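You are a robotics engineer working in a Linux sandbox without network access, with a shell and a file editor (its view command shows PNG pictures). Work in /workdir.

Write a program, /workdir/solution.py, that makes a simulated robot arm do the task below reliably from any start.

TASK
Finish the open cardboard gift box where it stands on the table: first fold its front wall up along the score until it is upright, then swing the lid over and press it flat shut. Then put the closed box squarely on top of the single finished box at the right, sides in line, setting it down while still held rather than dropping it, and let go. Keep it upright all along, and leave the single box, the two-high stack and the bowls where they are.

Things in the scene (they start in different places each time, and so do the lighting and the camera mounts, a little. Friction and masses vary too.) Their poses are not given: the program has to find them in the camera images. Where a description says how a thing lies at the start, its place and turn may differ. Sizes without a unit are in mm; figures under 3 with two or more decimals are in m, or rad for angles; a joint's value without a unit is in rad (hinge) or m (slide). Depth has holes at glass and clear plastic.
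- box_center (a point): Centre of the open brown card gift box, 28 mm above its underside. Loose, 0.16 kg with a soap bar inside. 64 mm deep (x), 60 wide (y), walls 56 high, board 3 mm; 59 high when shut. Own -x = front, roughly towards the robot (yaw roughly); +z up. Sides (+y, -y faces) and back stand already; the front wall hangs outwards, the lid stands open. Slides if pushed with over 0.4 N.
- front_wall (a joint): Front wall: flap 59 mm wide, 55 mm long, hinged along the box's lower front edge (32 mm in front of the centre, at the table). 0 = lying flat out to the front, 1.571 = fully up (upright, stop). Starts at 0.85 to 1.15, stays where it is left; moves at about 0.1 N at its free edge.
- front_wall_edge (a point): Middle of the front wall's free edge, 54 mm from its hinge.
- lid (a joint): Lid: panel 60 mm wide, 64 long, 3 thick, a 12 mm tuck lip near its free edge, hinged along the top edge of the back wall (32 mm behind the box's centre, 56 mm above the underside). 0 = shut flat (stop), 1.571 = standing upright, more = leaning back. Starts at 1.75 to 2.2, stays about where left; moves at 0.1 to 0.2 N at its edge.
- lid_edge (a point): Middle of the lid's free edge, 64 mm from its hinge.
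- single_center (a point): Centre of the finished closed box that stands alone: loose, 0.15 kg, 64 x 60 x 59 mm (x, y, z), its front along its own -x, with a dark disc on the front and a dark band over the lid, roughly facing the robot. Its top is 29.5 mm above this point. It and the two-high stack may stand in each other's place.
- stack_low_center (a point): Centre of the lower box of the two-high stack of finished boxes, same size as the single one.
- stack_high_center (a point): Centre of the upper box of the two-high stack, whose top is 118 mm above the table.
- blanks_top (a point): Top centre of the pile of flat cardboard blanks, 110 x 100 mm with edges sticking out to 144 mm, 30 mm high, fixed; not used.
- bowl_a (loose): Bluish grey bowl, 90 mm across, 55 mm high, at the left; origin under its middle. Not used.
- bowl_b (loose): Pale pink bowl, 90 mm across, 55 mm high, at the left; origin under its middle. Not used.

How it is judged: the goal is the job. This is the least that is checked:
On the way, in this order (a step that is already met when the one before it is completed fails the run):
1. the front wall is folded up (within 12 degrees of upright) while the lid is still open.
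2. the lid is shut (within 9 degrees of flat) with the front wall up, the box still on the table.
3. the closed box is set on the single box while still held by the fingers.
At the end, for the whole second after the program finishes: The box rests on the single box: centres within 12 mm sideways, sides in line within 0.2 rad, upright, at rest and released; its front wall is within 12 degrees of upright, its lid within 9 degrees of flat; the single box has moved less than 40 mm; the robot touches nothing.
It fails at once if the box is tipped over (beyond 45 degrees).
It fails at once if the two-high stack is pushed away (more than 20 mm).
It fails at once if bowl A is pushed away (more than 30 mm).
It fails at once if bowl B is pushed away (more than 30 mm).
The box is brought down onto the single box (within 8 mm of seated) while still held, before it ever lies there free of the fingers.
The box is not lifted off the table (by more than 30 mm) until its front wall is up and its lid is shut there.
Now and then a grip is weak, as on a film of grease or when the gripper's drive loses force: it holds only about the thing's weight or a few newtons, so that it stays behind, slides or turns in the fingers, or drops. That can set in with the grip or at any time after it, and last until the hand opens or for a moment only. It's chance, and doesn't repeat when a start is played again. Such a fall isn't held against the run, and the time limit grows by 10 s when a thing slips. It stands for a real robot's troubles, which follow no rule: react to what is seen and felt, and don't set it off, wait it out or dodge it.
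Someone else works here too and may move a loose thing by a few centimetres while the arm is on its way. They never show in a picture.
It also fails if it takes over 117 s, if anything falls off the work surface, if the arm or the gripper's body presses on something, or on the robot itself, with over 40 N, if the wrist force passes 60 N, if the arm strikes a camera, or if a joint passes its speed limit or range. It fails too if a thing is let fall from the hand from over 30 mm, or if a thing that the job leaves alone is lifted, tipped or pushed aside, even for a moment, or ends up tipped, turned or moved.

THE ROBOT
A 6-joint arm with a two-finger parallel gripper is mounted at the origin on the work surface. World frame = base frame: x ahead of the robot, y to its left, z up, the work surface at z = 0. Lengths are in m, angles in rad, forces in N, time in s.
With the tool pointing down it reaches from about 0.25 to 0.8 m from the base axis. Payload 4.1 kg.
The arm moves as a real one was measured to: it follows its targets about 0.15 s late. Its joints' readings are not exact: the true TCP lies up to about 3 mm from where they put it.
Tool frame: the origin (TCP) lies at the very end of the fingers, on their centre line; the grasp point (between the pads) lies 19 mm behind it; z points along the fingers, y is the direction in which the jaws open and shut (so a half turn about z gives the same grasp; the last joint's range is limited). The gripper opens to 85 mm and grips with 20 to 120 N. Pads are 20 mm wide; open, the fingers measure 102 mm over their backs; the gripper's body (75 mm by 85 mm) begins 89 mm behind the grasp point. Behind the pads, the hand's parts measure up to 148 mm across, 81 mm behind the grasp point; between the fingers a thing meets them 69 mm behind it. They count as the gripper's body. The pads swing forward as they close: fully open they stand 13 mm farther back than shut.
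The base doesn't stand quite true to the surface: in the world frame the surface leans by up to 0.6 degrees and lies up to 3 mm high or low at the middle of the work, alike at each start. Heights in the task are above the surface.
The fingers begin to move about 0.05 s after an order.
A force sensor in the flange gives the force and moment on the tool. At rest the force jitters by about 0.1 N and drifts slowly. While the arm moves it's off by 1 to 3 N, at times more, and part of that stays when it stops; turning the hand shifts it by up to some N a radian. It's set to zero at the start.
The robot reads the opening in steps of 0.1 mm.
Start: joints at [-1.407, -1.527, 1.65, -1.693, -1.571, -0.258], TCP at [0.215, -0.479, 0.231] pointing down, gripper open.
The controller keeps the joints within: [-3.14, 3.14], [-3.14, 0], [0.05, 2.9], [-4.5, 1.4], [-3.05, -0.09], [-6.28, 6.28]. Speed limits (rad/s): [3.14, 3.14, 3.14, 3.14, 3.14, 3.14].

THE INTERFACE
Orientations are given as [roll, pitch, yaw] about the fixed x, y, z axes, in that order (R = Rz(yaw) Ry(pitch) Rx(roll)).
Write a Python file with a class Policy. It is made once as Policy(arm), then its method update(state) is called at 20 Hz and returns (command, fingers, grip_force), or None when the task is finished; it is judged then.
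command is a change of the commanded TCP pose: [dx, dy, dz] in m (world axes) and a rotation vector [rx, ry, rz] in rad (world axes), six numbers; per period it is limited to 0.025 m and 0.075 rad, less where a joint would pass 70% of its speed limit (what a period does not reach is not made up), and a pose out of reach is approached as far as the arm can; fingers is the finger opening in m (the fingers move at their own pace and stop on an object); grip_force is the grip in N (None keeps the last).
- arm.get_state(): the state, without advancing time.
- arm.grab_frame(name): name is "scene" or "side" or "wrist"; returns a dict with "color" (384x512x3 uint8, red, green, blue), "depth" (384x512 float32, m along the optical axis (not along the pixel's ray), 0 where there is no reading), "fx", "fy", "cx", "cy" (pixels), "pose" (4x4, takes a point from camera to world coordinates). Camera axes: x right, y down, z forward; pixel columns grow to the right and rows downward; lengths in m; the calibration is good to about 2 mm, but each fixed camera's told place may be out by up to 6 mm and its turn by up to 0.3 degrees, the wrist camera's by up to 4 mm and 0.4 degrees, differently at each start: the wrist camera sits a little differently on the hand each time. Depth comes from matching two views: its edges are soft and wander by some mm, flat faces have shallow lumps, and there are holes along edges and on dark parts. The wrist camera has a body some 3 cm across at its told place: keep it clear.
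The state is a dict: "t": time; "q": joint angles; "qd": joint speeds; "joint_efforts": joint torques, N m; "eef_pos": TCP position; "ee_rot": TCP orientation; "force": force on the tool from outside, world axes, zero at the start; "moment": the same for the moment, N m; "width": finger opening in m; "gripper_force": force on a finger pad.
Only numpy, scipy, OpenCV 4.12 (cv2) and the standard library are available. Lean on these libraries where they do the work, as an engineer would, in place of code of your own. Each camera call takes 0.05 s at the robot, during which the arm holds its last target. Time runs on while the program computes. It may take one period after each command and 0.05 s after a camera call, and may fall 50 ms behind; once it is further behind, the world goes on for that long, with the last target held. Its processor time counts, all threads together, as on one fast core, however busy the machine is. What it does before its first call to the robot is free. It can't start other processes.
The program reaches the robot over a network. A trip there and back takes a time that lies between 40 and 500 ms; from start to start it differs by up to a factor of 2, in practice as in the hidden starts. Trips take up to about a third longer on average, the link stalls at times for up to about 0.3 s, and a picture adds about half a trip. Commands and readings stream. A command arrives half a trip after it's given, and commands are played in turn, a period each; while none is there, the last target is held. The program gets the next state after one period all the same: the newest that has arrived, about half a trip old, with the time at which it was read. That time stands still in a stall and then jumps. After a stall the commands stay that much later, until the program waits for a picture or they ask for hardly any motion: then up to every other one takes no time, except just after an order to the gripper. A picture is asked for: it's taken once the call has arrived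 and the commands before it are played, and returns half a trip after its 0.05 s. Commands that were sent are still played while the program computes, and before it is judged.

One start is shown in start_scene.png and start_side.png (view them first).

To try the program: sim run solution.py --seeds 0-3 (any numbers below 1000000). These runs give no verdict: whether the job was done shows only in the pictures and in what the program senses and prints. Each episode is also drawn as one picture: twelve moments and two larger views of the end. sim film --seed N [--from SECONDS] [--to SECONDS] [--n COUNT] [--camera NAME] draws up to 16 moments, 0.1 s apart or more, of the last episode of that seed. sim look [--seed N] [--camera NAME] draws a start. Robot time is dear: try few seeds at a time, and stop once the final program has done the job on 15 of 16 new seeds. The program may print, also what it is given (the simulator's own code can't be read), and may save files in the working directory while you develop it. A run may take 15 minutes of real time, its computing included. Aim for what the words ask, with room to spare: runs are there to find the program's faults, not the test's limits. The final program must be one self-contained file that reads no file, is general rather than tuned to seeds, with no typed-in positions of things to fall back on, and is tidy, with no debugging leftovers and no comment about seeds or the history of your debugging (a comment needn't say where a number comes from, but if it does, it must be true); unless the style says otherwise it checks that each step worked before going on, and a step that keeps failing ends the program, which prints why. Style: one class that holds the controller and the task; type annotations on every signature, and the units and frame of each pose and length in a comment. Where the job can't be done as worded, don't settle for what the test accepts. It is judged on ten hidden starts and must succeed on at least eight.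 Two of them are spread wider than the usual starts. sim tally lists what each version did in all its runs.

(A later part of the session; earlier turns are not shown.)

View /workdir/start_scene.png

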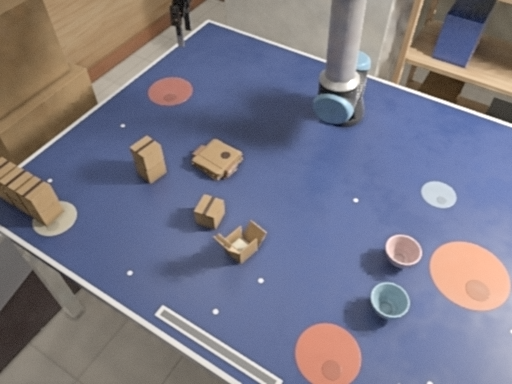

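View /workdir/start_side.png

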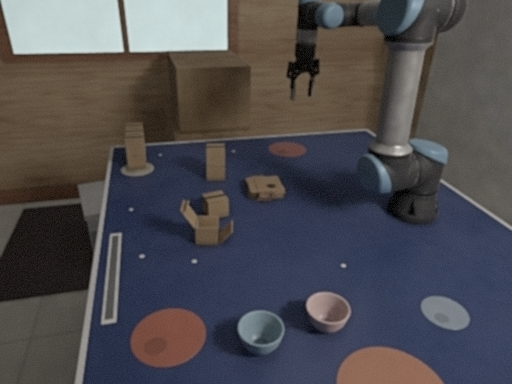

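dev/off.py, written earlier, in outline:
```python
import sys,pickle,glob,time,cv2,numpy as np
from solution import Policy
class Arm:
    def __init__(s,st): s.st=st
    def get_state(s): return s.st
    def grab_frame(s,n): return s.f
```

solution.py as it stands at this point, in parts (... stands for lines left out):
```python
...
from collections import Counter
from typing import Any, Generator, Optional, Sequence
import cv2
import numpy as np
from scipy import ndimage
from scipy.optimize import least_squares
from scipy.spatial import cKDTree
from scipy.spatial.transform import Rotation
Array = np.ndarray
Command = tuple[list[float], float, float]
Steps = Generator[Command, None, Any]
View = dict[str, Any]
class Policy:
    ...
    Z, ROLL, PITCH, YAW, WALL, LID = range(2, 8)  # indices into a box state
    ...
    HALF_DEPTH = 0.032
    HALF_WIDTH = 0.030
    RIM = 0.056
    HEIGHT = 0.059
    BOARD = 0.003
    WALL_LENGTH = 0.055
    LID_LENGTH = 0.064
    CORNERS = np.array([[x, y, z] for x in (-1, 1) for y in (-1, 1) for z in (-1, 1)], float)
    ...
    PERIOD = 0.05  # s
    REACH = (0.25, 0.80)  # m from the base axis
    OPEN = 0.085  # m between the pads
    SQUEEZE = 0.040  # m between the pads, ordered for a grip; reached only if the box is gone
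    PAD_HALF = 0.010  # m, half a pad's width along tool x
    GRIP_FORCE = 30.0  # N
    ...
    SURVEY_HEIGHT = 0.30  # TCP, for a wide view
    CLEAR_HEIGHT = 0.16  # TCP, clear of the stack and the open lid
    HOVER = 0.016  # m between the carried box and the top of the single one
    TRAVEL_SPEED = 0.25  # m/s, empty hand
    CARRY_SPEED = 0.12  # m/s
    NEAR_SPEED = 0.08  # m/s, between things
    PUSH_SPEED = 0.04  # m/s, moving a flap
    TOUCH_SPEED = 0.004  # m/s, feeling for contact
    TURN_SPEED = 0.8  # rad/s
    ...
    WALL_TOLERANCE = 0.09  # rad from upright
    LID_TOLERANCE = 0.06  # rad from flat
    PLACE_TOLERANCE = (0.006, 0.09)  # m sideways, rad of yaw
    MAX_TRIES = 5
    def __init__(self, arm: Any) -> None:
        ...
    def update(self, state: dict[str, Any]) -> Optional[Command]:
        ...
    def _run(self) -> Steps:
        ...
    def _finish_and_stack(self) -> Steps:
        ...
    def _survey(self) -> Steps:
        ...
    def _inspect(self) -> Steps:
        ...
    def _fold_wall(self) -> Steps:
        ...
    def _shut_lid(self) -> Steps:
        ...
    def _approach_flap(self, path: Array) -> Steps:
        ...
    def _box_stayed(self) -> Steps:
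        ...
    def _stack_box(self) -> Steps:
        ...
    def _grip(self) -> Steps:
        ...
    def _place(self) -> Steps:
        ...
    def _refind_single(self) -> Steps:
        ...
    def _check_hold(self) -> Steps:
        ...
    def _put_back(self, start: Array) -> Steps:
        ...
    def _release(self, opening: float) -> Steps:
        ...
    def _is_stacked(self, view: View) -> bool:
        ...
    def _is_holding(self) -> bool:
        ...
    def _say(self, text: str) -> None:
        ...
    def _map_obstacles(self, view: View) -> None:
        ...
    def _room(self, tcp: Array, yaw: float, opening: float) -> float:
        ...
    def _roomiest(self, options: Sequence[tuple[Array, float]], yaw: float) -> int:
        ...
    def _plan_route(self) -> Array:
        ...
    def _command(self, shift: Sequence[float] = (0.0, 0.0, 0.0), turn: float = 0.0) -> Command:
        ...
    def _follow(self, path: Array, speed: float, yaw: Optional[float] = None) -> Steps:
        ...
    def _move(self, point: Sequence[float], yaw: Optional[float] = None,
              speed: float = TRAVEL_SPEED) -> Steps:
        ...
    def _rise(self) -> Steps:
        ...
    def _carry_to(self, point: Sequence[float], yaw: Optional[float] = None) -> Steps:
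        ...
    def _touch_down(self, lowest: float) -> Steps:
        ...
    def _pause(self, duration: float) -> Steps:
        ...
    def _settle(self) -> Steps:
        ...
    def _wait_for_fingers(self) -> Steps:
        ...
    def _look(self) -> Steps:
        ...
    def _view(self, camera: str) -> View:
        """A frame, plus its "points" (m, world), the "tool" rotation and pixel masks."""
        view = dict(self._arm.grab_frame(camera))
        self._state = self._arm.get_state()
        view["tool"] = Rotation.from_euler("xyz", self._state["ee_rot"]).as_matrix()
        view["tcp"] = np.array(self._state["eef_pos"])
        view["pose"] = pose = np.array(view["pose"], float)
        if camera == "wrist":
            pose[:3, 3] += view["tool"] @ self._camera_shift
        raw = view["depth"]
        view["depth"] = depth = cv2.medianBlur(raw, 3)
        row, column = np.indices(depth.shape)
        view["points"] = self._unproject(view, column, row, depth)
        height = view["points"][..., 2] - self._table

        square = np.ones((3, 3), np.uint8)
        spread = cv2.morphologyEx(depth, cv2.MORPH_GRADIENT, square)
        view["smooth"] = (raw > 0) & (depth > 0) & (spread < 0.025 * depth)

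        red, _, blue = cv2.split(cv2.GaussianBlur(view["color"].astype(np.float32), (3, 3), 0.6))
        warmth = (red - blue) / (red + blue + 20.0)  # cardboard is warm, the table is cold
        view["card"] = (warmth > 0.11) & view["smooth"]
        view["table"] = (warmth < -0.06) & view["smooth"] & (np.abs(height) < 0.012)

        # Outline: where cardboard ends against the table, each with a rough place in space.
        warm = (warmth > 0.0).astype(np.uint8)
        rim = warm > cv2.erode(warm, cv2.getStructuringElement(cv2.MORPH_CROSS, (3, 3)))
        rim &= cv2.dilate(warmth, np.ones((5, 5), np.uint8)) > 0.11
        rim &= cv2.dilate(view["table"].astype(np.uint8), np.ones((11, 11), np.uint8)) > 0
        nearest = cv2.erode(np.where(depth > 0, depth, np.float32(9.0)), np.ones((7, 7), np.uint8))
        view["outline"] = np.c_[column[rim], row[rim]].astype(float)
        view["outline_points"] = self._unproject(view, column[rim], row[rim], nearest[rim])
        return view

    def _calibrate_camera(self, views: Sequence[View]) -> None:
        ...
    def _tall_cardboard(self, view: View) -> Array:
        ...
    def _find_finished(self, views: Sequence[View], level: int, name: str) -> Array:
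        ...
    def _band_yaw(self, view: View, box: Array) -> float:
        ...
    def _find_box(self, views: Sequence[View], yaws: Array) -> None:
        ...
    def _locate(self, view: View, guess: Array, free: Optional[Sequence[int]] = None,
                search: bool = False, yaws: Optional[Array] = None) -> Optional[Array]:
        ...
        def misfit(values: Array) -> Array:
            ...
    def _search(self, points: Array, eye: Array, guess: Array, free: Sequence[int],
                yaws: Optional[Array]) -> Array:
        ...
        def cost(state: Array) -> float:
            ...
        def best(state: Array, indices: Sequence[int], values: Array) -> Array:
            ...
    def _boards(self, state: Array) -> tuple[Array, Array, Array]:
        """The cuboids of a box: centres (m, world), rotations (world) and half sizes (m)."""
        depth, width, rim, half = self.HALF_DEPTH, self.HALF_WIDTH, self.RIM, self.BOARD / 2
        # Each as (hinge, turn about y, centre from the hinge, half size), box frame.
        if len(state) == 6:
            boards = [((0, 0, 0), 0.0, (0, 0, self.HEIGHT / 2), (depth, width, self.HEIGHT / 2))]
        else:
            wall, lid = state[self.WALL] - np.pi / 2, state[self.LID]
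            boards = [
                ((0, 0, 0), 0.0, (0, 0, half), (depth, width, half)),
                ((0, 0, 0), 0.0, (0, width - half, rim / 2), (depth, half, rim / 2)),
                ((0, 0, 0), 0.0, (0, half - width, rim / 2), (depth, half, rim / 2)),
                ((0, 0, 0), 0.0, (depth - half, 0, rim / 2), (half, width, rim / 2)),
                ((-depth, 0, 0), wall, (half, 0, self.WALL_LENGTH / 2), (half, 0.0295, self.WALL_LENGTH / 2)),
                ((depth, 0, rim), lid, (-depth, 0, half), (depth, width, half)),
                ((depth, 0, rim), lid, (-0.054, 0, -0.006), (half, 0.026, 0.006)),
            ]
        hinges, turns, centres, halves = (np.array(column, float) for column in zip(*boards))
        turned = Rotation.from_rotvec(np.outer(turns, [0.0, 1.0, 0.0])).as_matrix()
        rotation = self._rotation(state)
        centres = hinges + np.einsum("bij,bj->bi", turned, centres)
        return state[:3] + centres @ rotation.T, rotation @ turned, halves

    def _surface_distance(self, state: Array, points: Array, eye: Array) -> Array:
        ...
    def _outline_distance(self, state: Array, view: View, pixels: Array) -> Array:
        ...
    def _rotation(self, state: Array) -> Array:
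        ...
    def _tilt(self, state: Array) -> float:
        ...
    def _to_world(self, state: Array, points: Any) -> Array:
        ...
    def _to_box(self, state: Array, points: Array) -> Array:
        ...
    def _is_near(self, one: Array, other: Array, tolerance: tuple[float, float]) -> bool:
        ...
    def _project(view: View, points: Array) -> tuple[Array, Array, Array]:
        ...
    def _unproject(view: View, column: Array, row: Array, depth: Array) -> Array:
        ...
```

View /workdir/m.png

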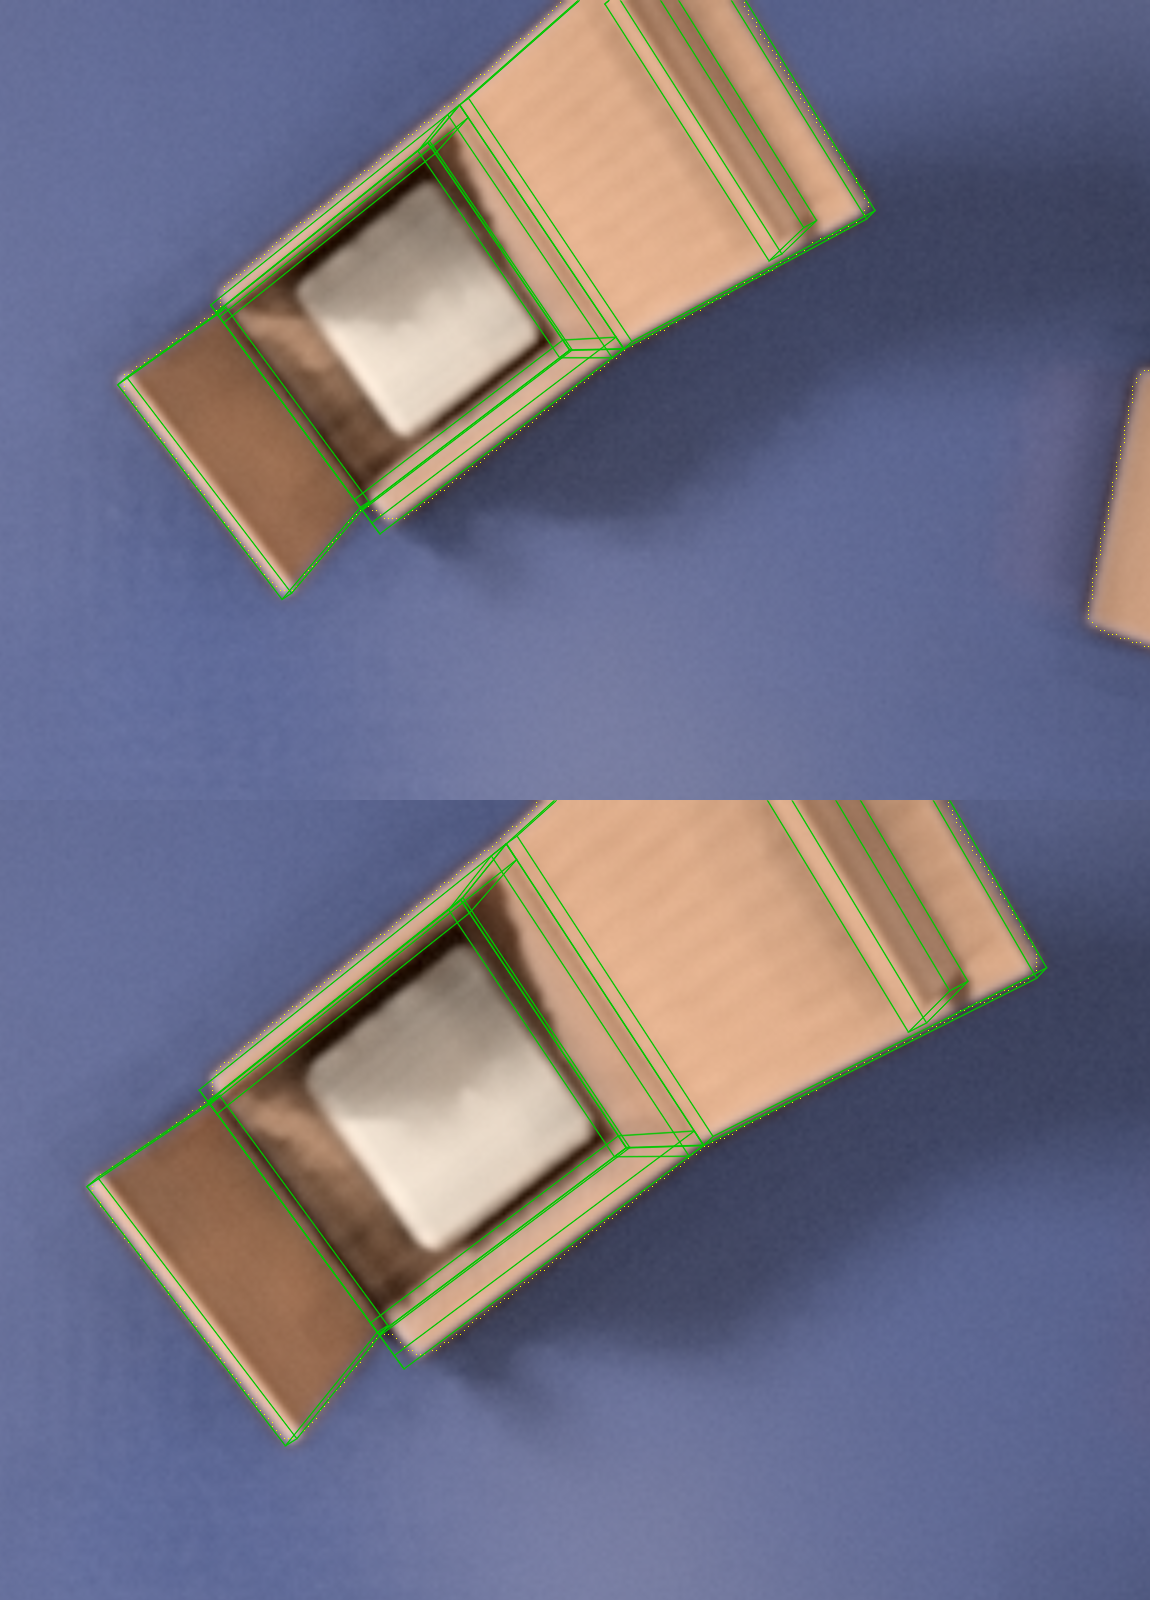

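```bash
cd /workdir; python3 - <<'E'
s=open('solution.py').read()
s=s.replace('''        warm = (warmth > 0.0).astype(np.uint8)
        rim = warm > cv2.erode(warm, cv2.getStructuringElement(cv2.MORPH_CROSS, (3, 3)))
        rim &= cv2.dilate(warmth, np.ones((5, 5), np.uint8)) > 0.11
''','''        patch = np.ones((7, 7), np.uint8)
        halfway = (cv2.dilate(red - blue, patch) + cv2.erode(red - blue, patch)) / 2
        warm = (red - blue > halfway).astype(np.uint8)
        rim = warm > cv2.erode(warm, cv2.getStructuringElement(cv2.MORPH_CROSS, (3, 3)))
        rim &= (cv2.dilate(warmth, square, iterations=2) > 0.11) & (cv2.erode(warmth, patch) < -0.06)
''').replace("np.float32(9.0)), np.ones((7, 7), np.uint8))","np.float32(9.0)), patch)")
s=s.replace("(0, width - half, rim / 2), (depth, half","(half, width - half, rim / 2), (depth - half, half").replace("(0, half - width, rim / 2), (depth, half","(half, half - width, rim / 2), (depth - half, half")
open('solution.py','w').write(s)
E
python3 dev/off.py
cat > dev/hook.py <<'E'

import pickle, time as _t, os
np.set_printoptions(precision=4,suppress=True,linewidth=200)
_Base=Policy
class Policy(_Base):
    def __init__(s,arm):
        s.rec=dict(views=[],fits=[],states=[]); s._last=None; super().__init__(arm)
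    def _view(s,c):
        v=super()._view(c); v['i']=len(s.rec['views'])
        s.rec['views'].append(dict({k:v[k] for k in('color','depth','fx','fy','cx','cy','pose')},st=dict(s._state),table=s._table)); return v
    def _locate(s,view,guess,free=None,search=False,yaws=None):
        s._last=None; r=super()._locate(view,guess,free,search,yaws)
        s.rec['fits'].append((view['i'],guess.copy(),free,search,yaws,None if r is None else r.copy()))
        if VERBOSE or r is None: print('   t%.1f v%d'%(s._state['t'],view['i']),r,None if s._last is None else np.round(s._last,2))
        return r
    def _calibrate_camera(s,v):
        super()._calibrate_camera(v); print('   shift',s._camera_shift*1000)
    def _roomiest(s,o,y):
        i=super()._roomiest(o,y); r=s._room(o[i][0],y,o[i][1])
        if VERBOSE or i: print('   room',i,round(r*1000,1))
        return i
    def _touch_down(s,l):
        z=s._target[2]; n=len(s.rec['states']); r=yield from super()._touch_down(l)
        yield from s._pause(0.0)
        F=[x['force'][2] for x in s.rec['states'][n:]]
        print('   touch',r,'down %.1f above lowest %.1f'%((z-s._target[2])*1000,(s._target[2]-l)*1000),'F %.1f'%(max(F)-F[len(F)//4])); return r
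    def update(s,st):
        s.rec['states'].append(dict(st,target=s._target.copy()))
        r=super().update(st)
        if r is None:
            n='/workdir/dev/rec_%03d_%03d.pkl'%(s._stack[0]*1000,abs(s._stack[1])*1000)
            print('   end',n,'box',s._box,'single',s._single)
            pickle.dump(s.rec,open(n,'wb'))
        return r
E
cat > dev/go.sh <<'E'
cd /workdir; (cat solution.py; echo "VERBOSE=${V:-0}"; cat dev/hook.py $EXTRA) > dev/logged.py; sim run dev/logged.py --seeds $1
E
V=1 bash dev/go.sh 0
```

```text
1190 [[ 0.5314 -0.3778  0.0436]
 [ 0.6463  0.026   0.1171]]
0.009991168975830078
[ 0.0015 -0.0013  0.    ]
0.009397745132446289
[ 0.0014 -0.0013  0.    ]
0.0060575008392333984
[ 0.0016 -0.0013  0.    ]
0.0013515405614797915
[ 0.5918  0.005   0.0015  0.0016  0.0108 -0.5668  1.0845  2.1482] (np.float64(0.9878345498783455), np.float64(1.0), 411, 185) 0.12715578079223633
0.001398807138804803
[ 0.5921  0.0051  0.0014  0.0049  0.0119 -0.5634  1.0858  2.1515] (np.float64(0.9897435897435898), np.float64(1.0), 390, 138) 0.12253642082214355
seed 0: ran (54.54 s, 0.92 s of it while the program computed)
  peaks (forces smoothed over 0.04 s; joint_speed as a share of its limit): {'wrist_N': 34.28, 'joint_speed': 0.34}
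  printed:
       shift [ 1.3968 -1.3718  0.    ]
       t6.5 v1 [ 0.5663 -0.3565  0.0593  0.      0.     -0.549 ] [  1.     0.71 353.   175.  ]
       t6.5 v1 [ 0.5663 -0.3565  0.0593  0.      0.     -0.5493] [  1.     0.71 353.   175.  ]
       t6.5 v1 [ 0.6221 -0.2102  0.001   0.      0.      0.2967] [  1.     0.98 418.   100.  ]
       t6.5 v1 [ 0.6221 -0.2102  0.001   0.      0.      0.2967] [  1.     0.98 418.   100.  ]
       t6.5 v2 [ 0.5927  0.0058  0.0023  0.015  -0.0021 -0.5543  1.0762  2.1654] [  0.98   1.   382.   134.  ]
       t9.1 v3 [ 0.594   0.0045  0.0021  0.0098 -0.0081 -0.5606  1.0818  2.1643] [  1.   1. 373. 155.]
    [  9.1 s] fold the front wall, try 1
       room 0 229.6
       t13.4 v4 [ 0.5944  0.0044  0.0021  0.0098 -0.0081 -0.5604  1.0818  2.1643] [  0.98   1.   410.   192.  ]
       t18.1 v5 [ 0.5952  0.0037  0.0022  0.0093 -0.0033 -0.5614  1.5618  2.1621] [  0.99   1.   396.   139.  ]
    [ 18.1 s] shut the lid, try 1
       room 0 284.0
       t21.7 v6 [ 0.5948  0.0025  0.0022  0.0093 -0.0033 -0.5582  1.5618  2.1621] [  1.   1. 248. 115.]
       touch True down 12.5 above lowest 5.3 F 10.6
       t32.4 v7 [ 0.5948  0.0035  0.0013  0.0091 -0.0063 -0.5638  1.5418  0.0062] [  1.   1. 433. 147.]
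    [ 32.4 s] stack the box, try 1
       room 0 136.0
       t35.1 v8 [ 0.5951  0.0033  0.0013  0.0091 -0.0063 -0.5609  1.5418  0.0062] [  1.   1. 404. 142.]
       t39.4 v9 [ 0.5952  0.0036  0.0127  0.0063 -0.0057 -0.5641  1.5418  0.0062] [  1.   1. 380. 135.]
       t43.7 v10 [ 0.5812 -0.1296  0.0761  0.0082  0.0009  0.2971  1.5418  0.0062] [  1.     0.99 384.   156.  ]
       t43.7 v10 [ 0.624  -0.2119  0.0004  0.      0.      0.2874] [  1.   1. 364. 199.]
       t46.1 v11 [ 0.6244 -0.2118  0.0754  0.0101 -0.0076  0.2927  1.5418  0.0062] [  1.   1. 424. 146.]
       t46.1 v11 [ 0.6231 -0.2122  0.0004  0.      0.      0.288 ] [  1.   1.  89. 120.]
       touch True down 3.7 above lowest 6.3 F 9.9
       t52.9 v12 [ 0.6244 -0.2114  0.0593  0.0071 -0.0197  0.2779  1.5462  0.0186] [  1.     0.99 377.   143.  ]
       t52.9 v12 None None
    [ 52.9 s] done: the closed box stands on the single box
       end /workdir/dev/rec_566_356.pkl box [ 0.6244 -0.2114  0.0593  0.0071 -0.0197  0.2779  1.5462  0.0186] single [ 0.624  -0.2119  0.0004  0.      0.      0.2874]
seed 0 drawn, picture: /workdir/pics/film_2_0.png
1 run
```

View /workdir/pics/film_2_0.png

```bash
cd /workdir; cat > dev/show.py <<'E'
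import sys; sys.path.insert(0,'dev')
from off import *
rec=pickle.load(open(sys.argv[1],'rb'))
a=Arm(rec['views'][0]['st']);P=Policy(a);ims=[]
idx=[int(i) for i in sys.argv[2:]] or range(1,len(rec['views']))
for i in idx:
    f=rec['views'][i];a.f=f;a.st=f['st'];P._table=f['table'];v=P._view('wrist')
    im=draw(P,v,[x[-1] for x in rec['fits'] if x[0]==i],1 if len(idx)>4 else 2);cv2.putText(im,str(i),(5,20),0,.7,(255,255,255),2);ims.append(im)
n=4 if len(idx)>4 else 2
while len(ims)%n: ims.append(ims[0]*0)
cv2.imwrite('m.png',np.vstack([np.hstack(ims[i:i+n]) for i in range(0,len(ims),n)]))
E
python3 dev/show.py dev/rec_566_356.pkl; python3 - <<'E'
import pickle,numpy as np
np.set_printoptions(precision=2,suppress=True,linewidth=200)
r=pickle.load(open('/workdir/dev/rec_566_356.pkl','rb'))
for s in r['states']:
    if 28.4<s['t']<30.3 or 48<s['t']<50.5 or 37<s['t']<38.3: print('%.2f'%s['t'],s['force'],'%.2f %.2f'%(s['eef_pos'][2]*1000,s['target'][2]*1000),'%.1f %.1f'%(s['width']*1000,s['gripper_force']))
E
```

View /workdir/m.png

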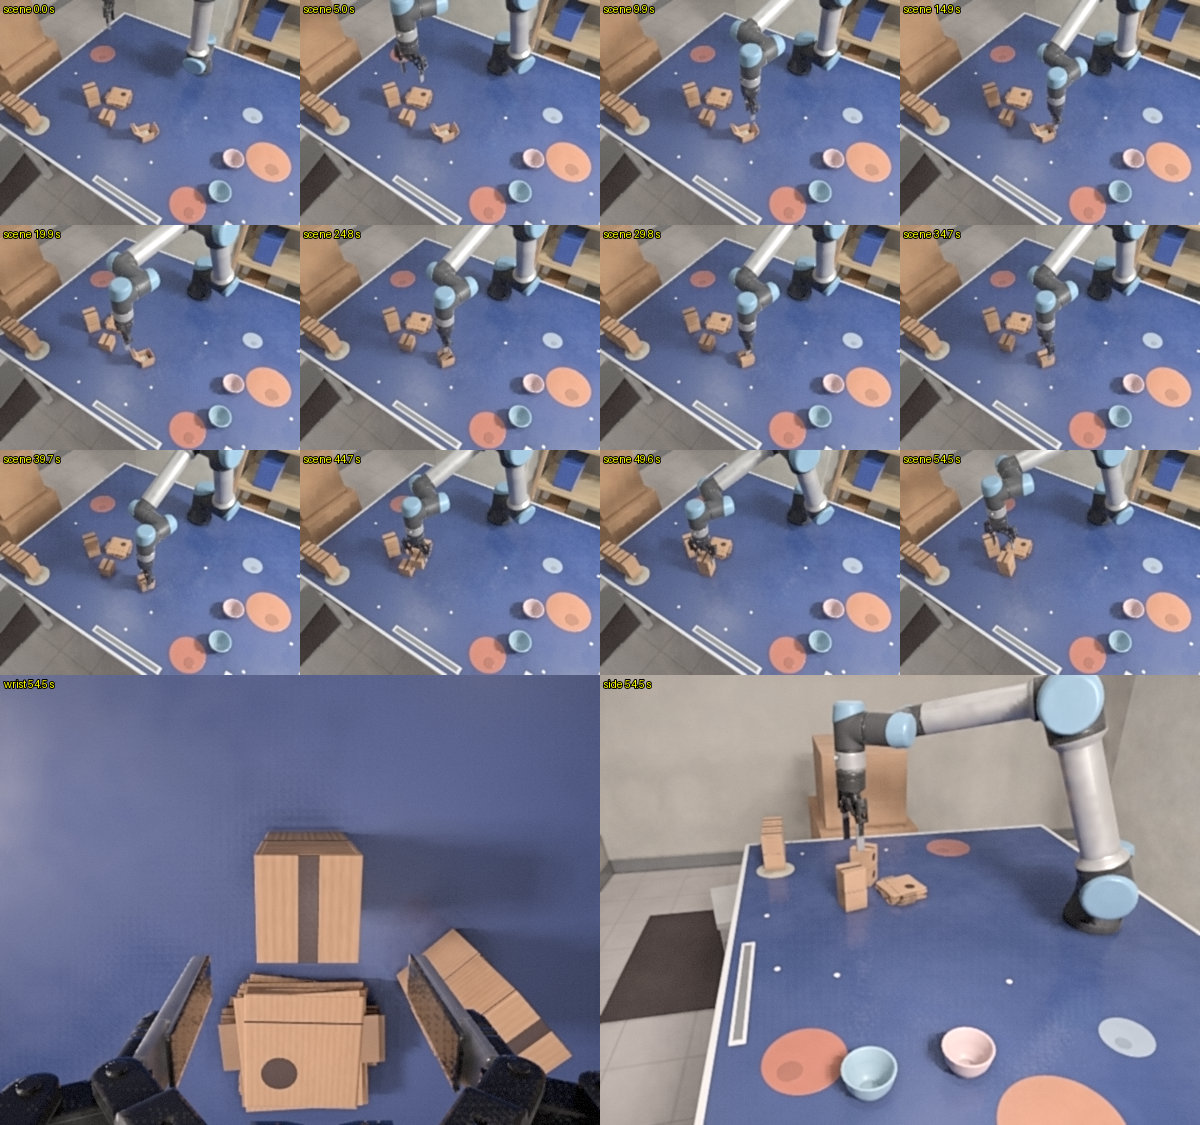

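```text
28.42 [-4.35 -0.02  0.83] 63.37 60.69 0.0 0.0
28.42 [-4.35 -0.02  0.83] 63.37 60.49 0.0 0.0
28.42 [-4.35 -0.02  0.83] 63.37 60.29 0.0 0.0
28.42 [-4.35 -0.02  0.83] 63.37 60.09 0.0 0.0
28.42 [-4.35 -0.02  0.83] 63.37 59.89 0.0 0.0
28.42 [-4.35 -0.02  0.83] 63.37 59.69 0.0 0.0
28.69 [-3.87 -0.14  0.47] 62.28 59.49 0.0 0.0
28.74 [-4.04 -0.12  0.48] 62.07 59.29 0.0 0.0
28.80 [-3.67 -0.07  0.47] 61.83 59.09 0.0 0.0
28.85 [-3.76  0.01  0.27] 61.65 58.89 0.0 0.0
28.92 [-4.1  -0.3   0.33] 61.45 58.69 0.0 0.0
28.97 [-3.7  -0.03  0.63] 61.29 58.49 0.0 0.0
29.02 [-3.72  0.02  0.87] 61.12 58.29 0.0 0.0
29.03 [-4.   -0.21  0.56] 61.07 58.09 0.0 0.0
29.08 [-4.06 -0.18  0.62] 60.87 57.89 0.0 0.0
29.13 [-4.09 -0.37  0.7 ] 60.69 57.69 0.0 0.0
29.17 [-3.93 -0.55  0.38] 60.56 57.49 0.0 0.0
29.22 [-3.81 -0.47  0.  ] 60.36 57.29 0.0 0.0
29.27 [-3.91 -0.35  0.52] 60.17 57.09 0.0 0.0
29.32 [-3.99 -0.29  0.65] 59.97 56.89 0.0 0.0
29.37 [-3.97 -0.34  0.61] 59.76 56.69 0.0 0.0
29.41 [-4.06 -0.54  0.72] 59.60 56.49 0.0 0.0
29.45 [-4.17 -0.12  0.36] 59.43 56.29 0.0 0.0
29.50 [-4.03  0.12  0.57] 59.24 56.09 0.0 0.0
29.61 [-3.97 -0.    0.05] 58.80 55.89 0.0 0.0
29.66 [-5.01 -0.05  2.81] 58.67 55.69 0.0 1.4
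29.70 [-5.73  0.25  4.35] 58.59 55.49 0.0 2.2
29.75 [-6.57  0.78  6.55] 58.49 55.97 0.0 3.2
29.80 [-7.92  0.76  8.63] 58.39 57.04 0.0 4.1
29.82 [-8.13  1.09  9.62] 58.37 58.10 0.0 4.6
29.88 [-9.09  1.48 11.31] 58.28 58.59 0.0 5.6
29.93 [-9.89  1.4  13.09] 58.19 59.74 0.0 6.5
30.01 [-11.37   1.67  16.48] 58.05 63.01 0.0 8.1
30.05 [-12.11   2.1   17.91] 57.97 68.08 0.0 8.9
30.08 [-12.69   1.82  19.19] 57.92 74.66 0.0 9.5
30.13 [-13.89   2.08  21.15] 57.82 82.44 0.0 10.5
30.15 [-14.32   2.04  22.43] 57.82 91.13 0.0 11.0
30.15 [-14.32   2.04  22.43] 57.82 100.43 0.0 11.0
30.15 [-14.32   2.04  22.43] 57.82 110.02 0.0 11.0
37.08 [-4.   -0.24  0.57] 11.30 11.30 80.0 0.0
37.13 [-3.97 -0.23  0.34] 11.30 11.30 80.0 0.0
37.18 [-4.1  -0.09  0.55] 11.29 11.30 80.0 0.0
37.23 [-4.08 -0.    0.46] 11.30 11.30 76.5 0.0
37.25 [-3.95 -0.19  0.18] 11.31 11.30 74.0 0.0
37.28 [-4.01 -0.04  0.22] 11.31 11.30 69.0 0.0
37.33 [-4.16 -0.15  0.37] 11.31 11.30 61.6 0.0
37.43 [-4.25 -0.22  4.3 ] 11.59 11.30 59.0 33.5
37.48 [-4.29 -0.41  4.14] 11.61 11.30 59.0 33.5
37.52 [-4.3  -0.23  4.13] 11.60 11.30 59.0 33.5
37.57 [-4.27 -0.44  3.91] 11.60 11.30 59.0 33.5
37.62 [-4.18 -0.22  4.08] 11.60 11.30 59.0 33.5
37.66 [-4.24 -0.48  4.13] 11.61 11.30 59.0 33.5
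37.71 [-4.29 -0.13  4.11] 11.59 11.30 59.0 33.5
37.76 [-4.24 -0.22  4.13] 11.59 11.71 59.0 33.5
37.83 [-4.2  -0.18  4.17] 11.60 12.81 59.0 33.5
37.88 [-4.61 -0.24  4.02] 11.59 14.41 59.0 33.5
37.89 [-4.06 -0.14  4.24] 11.59 16.30 59.0 33.5
37.92 [-4.14 -0.52  4.04] 11.59 18.29 59.0 33.5
37.98 [-4.31 -0.44  4.28] 11.60 20.19 59.0 33.5
38.02 [-4.48 -0.24  4.17] 11.59 21.78 59.0 33.5
38.08 [-4.4  -0.08  4.21] 11.60 22.89 59.0 33.5
38.12 [-3.96 -0.71  3.56] 11.60 23.30 59.0 33.5
38.23 [-3.75 -0.68 -1.63] 11.93 23.30 59.0 32.9
38.27 [-3.65 -0.14 -2.38] 12.62 23.30 59.0 32.9
48.01 [-7.97 -4.02 -1.37] 73.54 71.49 59.0 33.0
48.05 [-7.79 -4.16 -1.22] 73.44 71.29 59.0 33.0
48.10 [-7.71 -4.23 -1.48] 73.25 71.09 59.0 33.0
48.15 [-8.09 -4.44 -1.19] 73.07 70.89 59.0 33.0
48.23 [-8.13 -4.44 -1.33] 72.75 70.69 59.0 33.0
48.28 [-8.24 -4.27 -1.51] 72.54 70.49 59.0 33.0
48.33 [-7.74 -4.6  -0.97] 72.35 70.29 59.0 33.0
48.38 [-7.95 -4.39 -1.34] 72.15 70.09 59.0 33.0
48.42 [-7.99 -4.02 -1.34] 71.97 69.89 59.0 33.0
48.42 [-7.99 -4.02 -1.34] 71.97 69.69 59.0 33.0
48.45 [-7.68 -4.23 -1.37] 71.87 69.49 59.0 33.0
48.50 [-7.9  -4.56 -1.18] 71.68 69.29 59.0 33.0
48.56 [-7.79 -4.38 -1.39] 71.44 69.09 59.0 33.0
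48.61 [-7.79 -4.57 -1.28] 71.26 68.89 59.0 33.0
48.66 [-7.8  -4.37 -1.25] 71.05 68.69 59.0 33.0
48.68 [-7.75 -4.19 -1.57] 70.96 68.49 59.0 33.0
48.73 [-7.69 -4.25 -1.26] 70.75 68.29 59.0 33.0
48.78 [-7.75 -4.04 -1.49] 70.57 68.09 59.0 33.0
48.91 [-8.41 -3.9   1.77] 70.18 67.89 59.0 33.3
48.96 [-9.41 -3.3   4.18] 70.13 68.48 59.0 33.5
49.01 [-10.39  -2.41   6.36] 70.08 69.58 59.0 33.7
49.06 [-11.41  -2.16   8.58] 70.08 70.18 59.0 33.9
49.13 [-12.73  -1.35  12.18] 70.02 70.18 59.0 34.3
49.18 [-13.86  -0.53  13.84] 69.98 70.18 59.0 34.5
49.21 [-14.09  -0.65  15.39] 69.95 70.18 59.0 34.6
49.26 [-15.29  -0.1   17.51] 69.94 70.18 59.0 34.9
49.31 [-16.22   0.6   19.86] 69.89 70.18 59.0 35.1
49.35 [-16.96   1.15  21.5 ] 69.88 70.18 59.0 35.3
49.40 [-17.8    1.17  23.8 ] 69.85 70.18 59.0 35.5
49.45 [-17.49   1.15  22.74] 69.87 70.18 59.0 35.4
49.53 [-13.39  -1.39  11.12] 70.01 70.18 59.0 34.3
49.58 [-7.39 -3.65  0.28] 70.06 70.18 60.3 0.1
49.62 [-7.65 -4.26  0.54] 69.94 70.18 66.2 0.0
49.67 [-7.45 -4.27  0.38] 69.99 70.18 73.6 0.0
49.71 [-7.56 -4.18  0.28] 70.06 70.18 79.1 0.0
49.75 [-7.6  -4.46  0.68] 70.13 70.53 79.9 0.0
49.80 [-7.52 -4.3   0.33] 70.14 71.53 80.0 0.0
49.84 [-7.63 -4.21  0.27] 70.16 73.13 80.0 0.0
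49.89 [-7.61 -4.18  0.65] 70.16 75.25 80.0 0.0
49.94 [-7.59 -4.27  0.27] 70.17 77.82 80.0 0.0
50.02 [-7.7  -4.02  0.45] 70.19 80.80 80.0 0.0
50.08 [-7.63 -4.35  0.09] 70.17 84.10 80.0 0.0
50.09 [-7.61 -4.17  0.16] 70.18 87.66 80.0 0.0
50.12 [-7.71 -4.31  0.34] 70.17 91.42 80.0 0.0
50.17 [-7.57 -4.27  0.1 ] 70.18 95.31 80.0 0.0
50.28 [-7.34 -4.41 -0.06] 70.79 99.27 80.0 0.0
50.33 [-7.76 -4.25 -0.07] 71.70 103.22 80.0 0.0
50.38 [-7.31 -4.23 -0.36] 72.84 107.11 80.0 0.0
50.42 [-8.06 -4.35 -0.66] 74.67 110.87 80.0 0.0
50.48 [-8.21 -4.35 -0.91] 76.96 114.43 80.0 0.0
```

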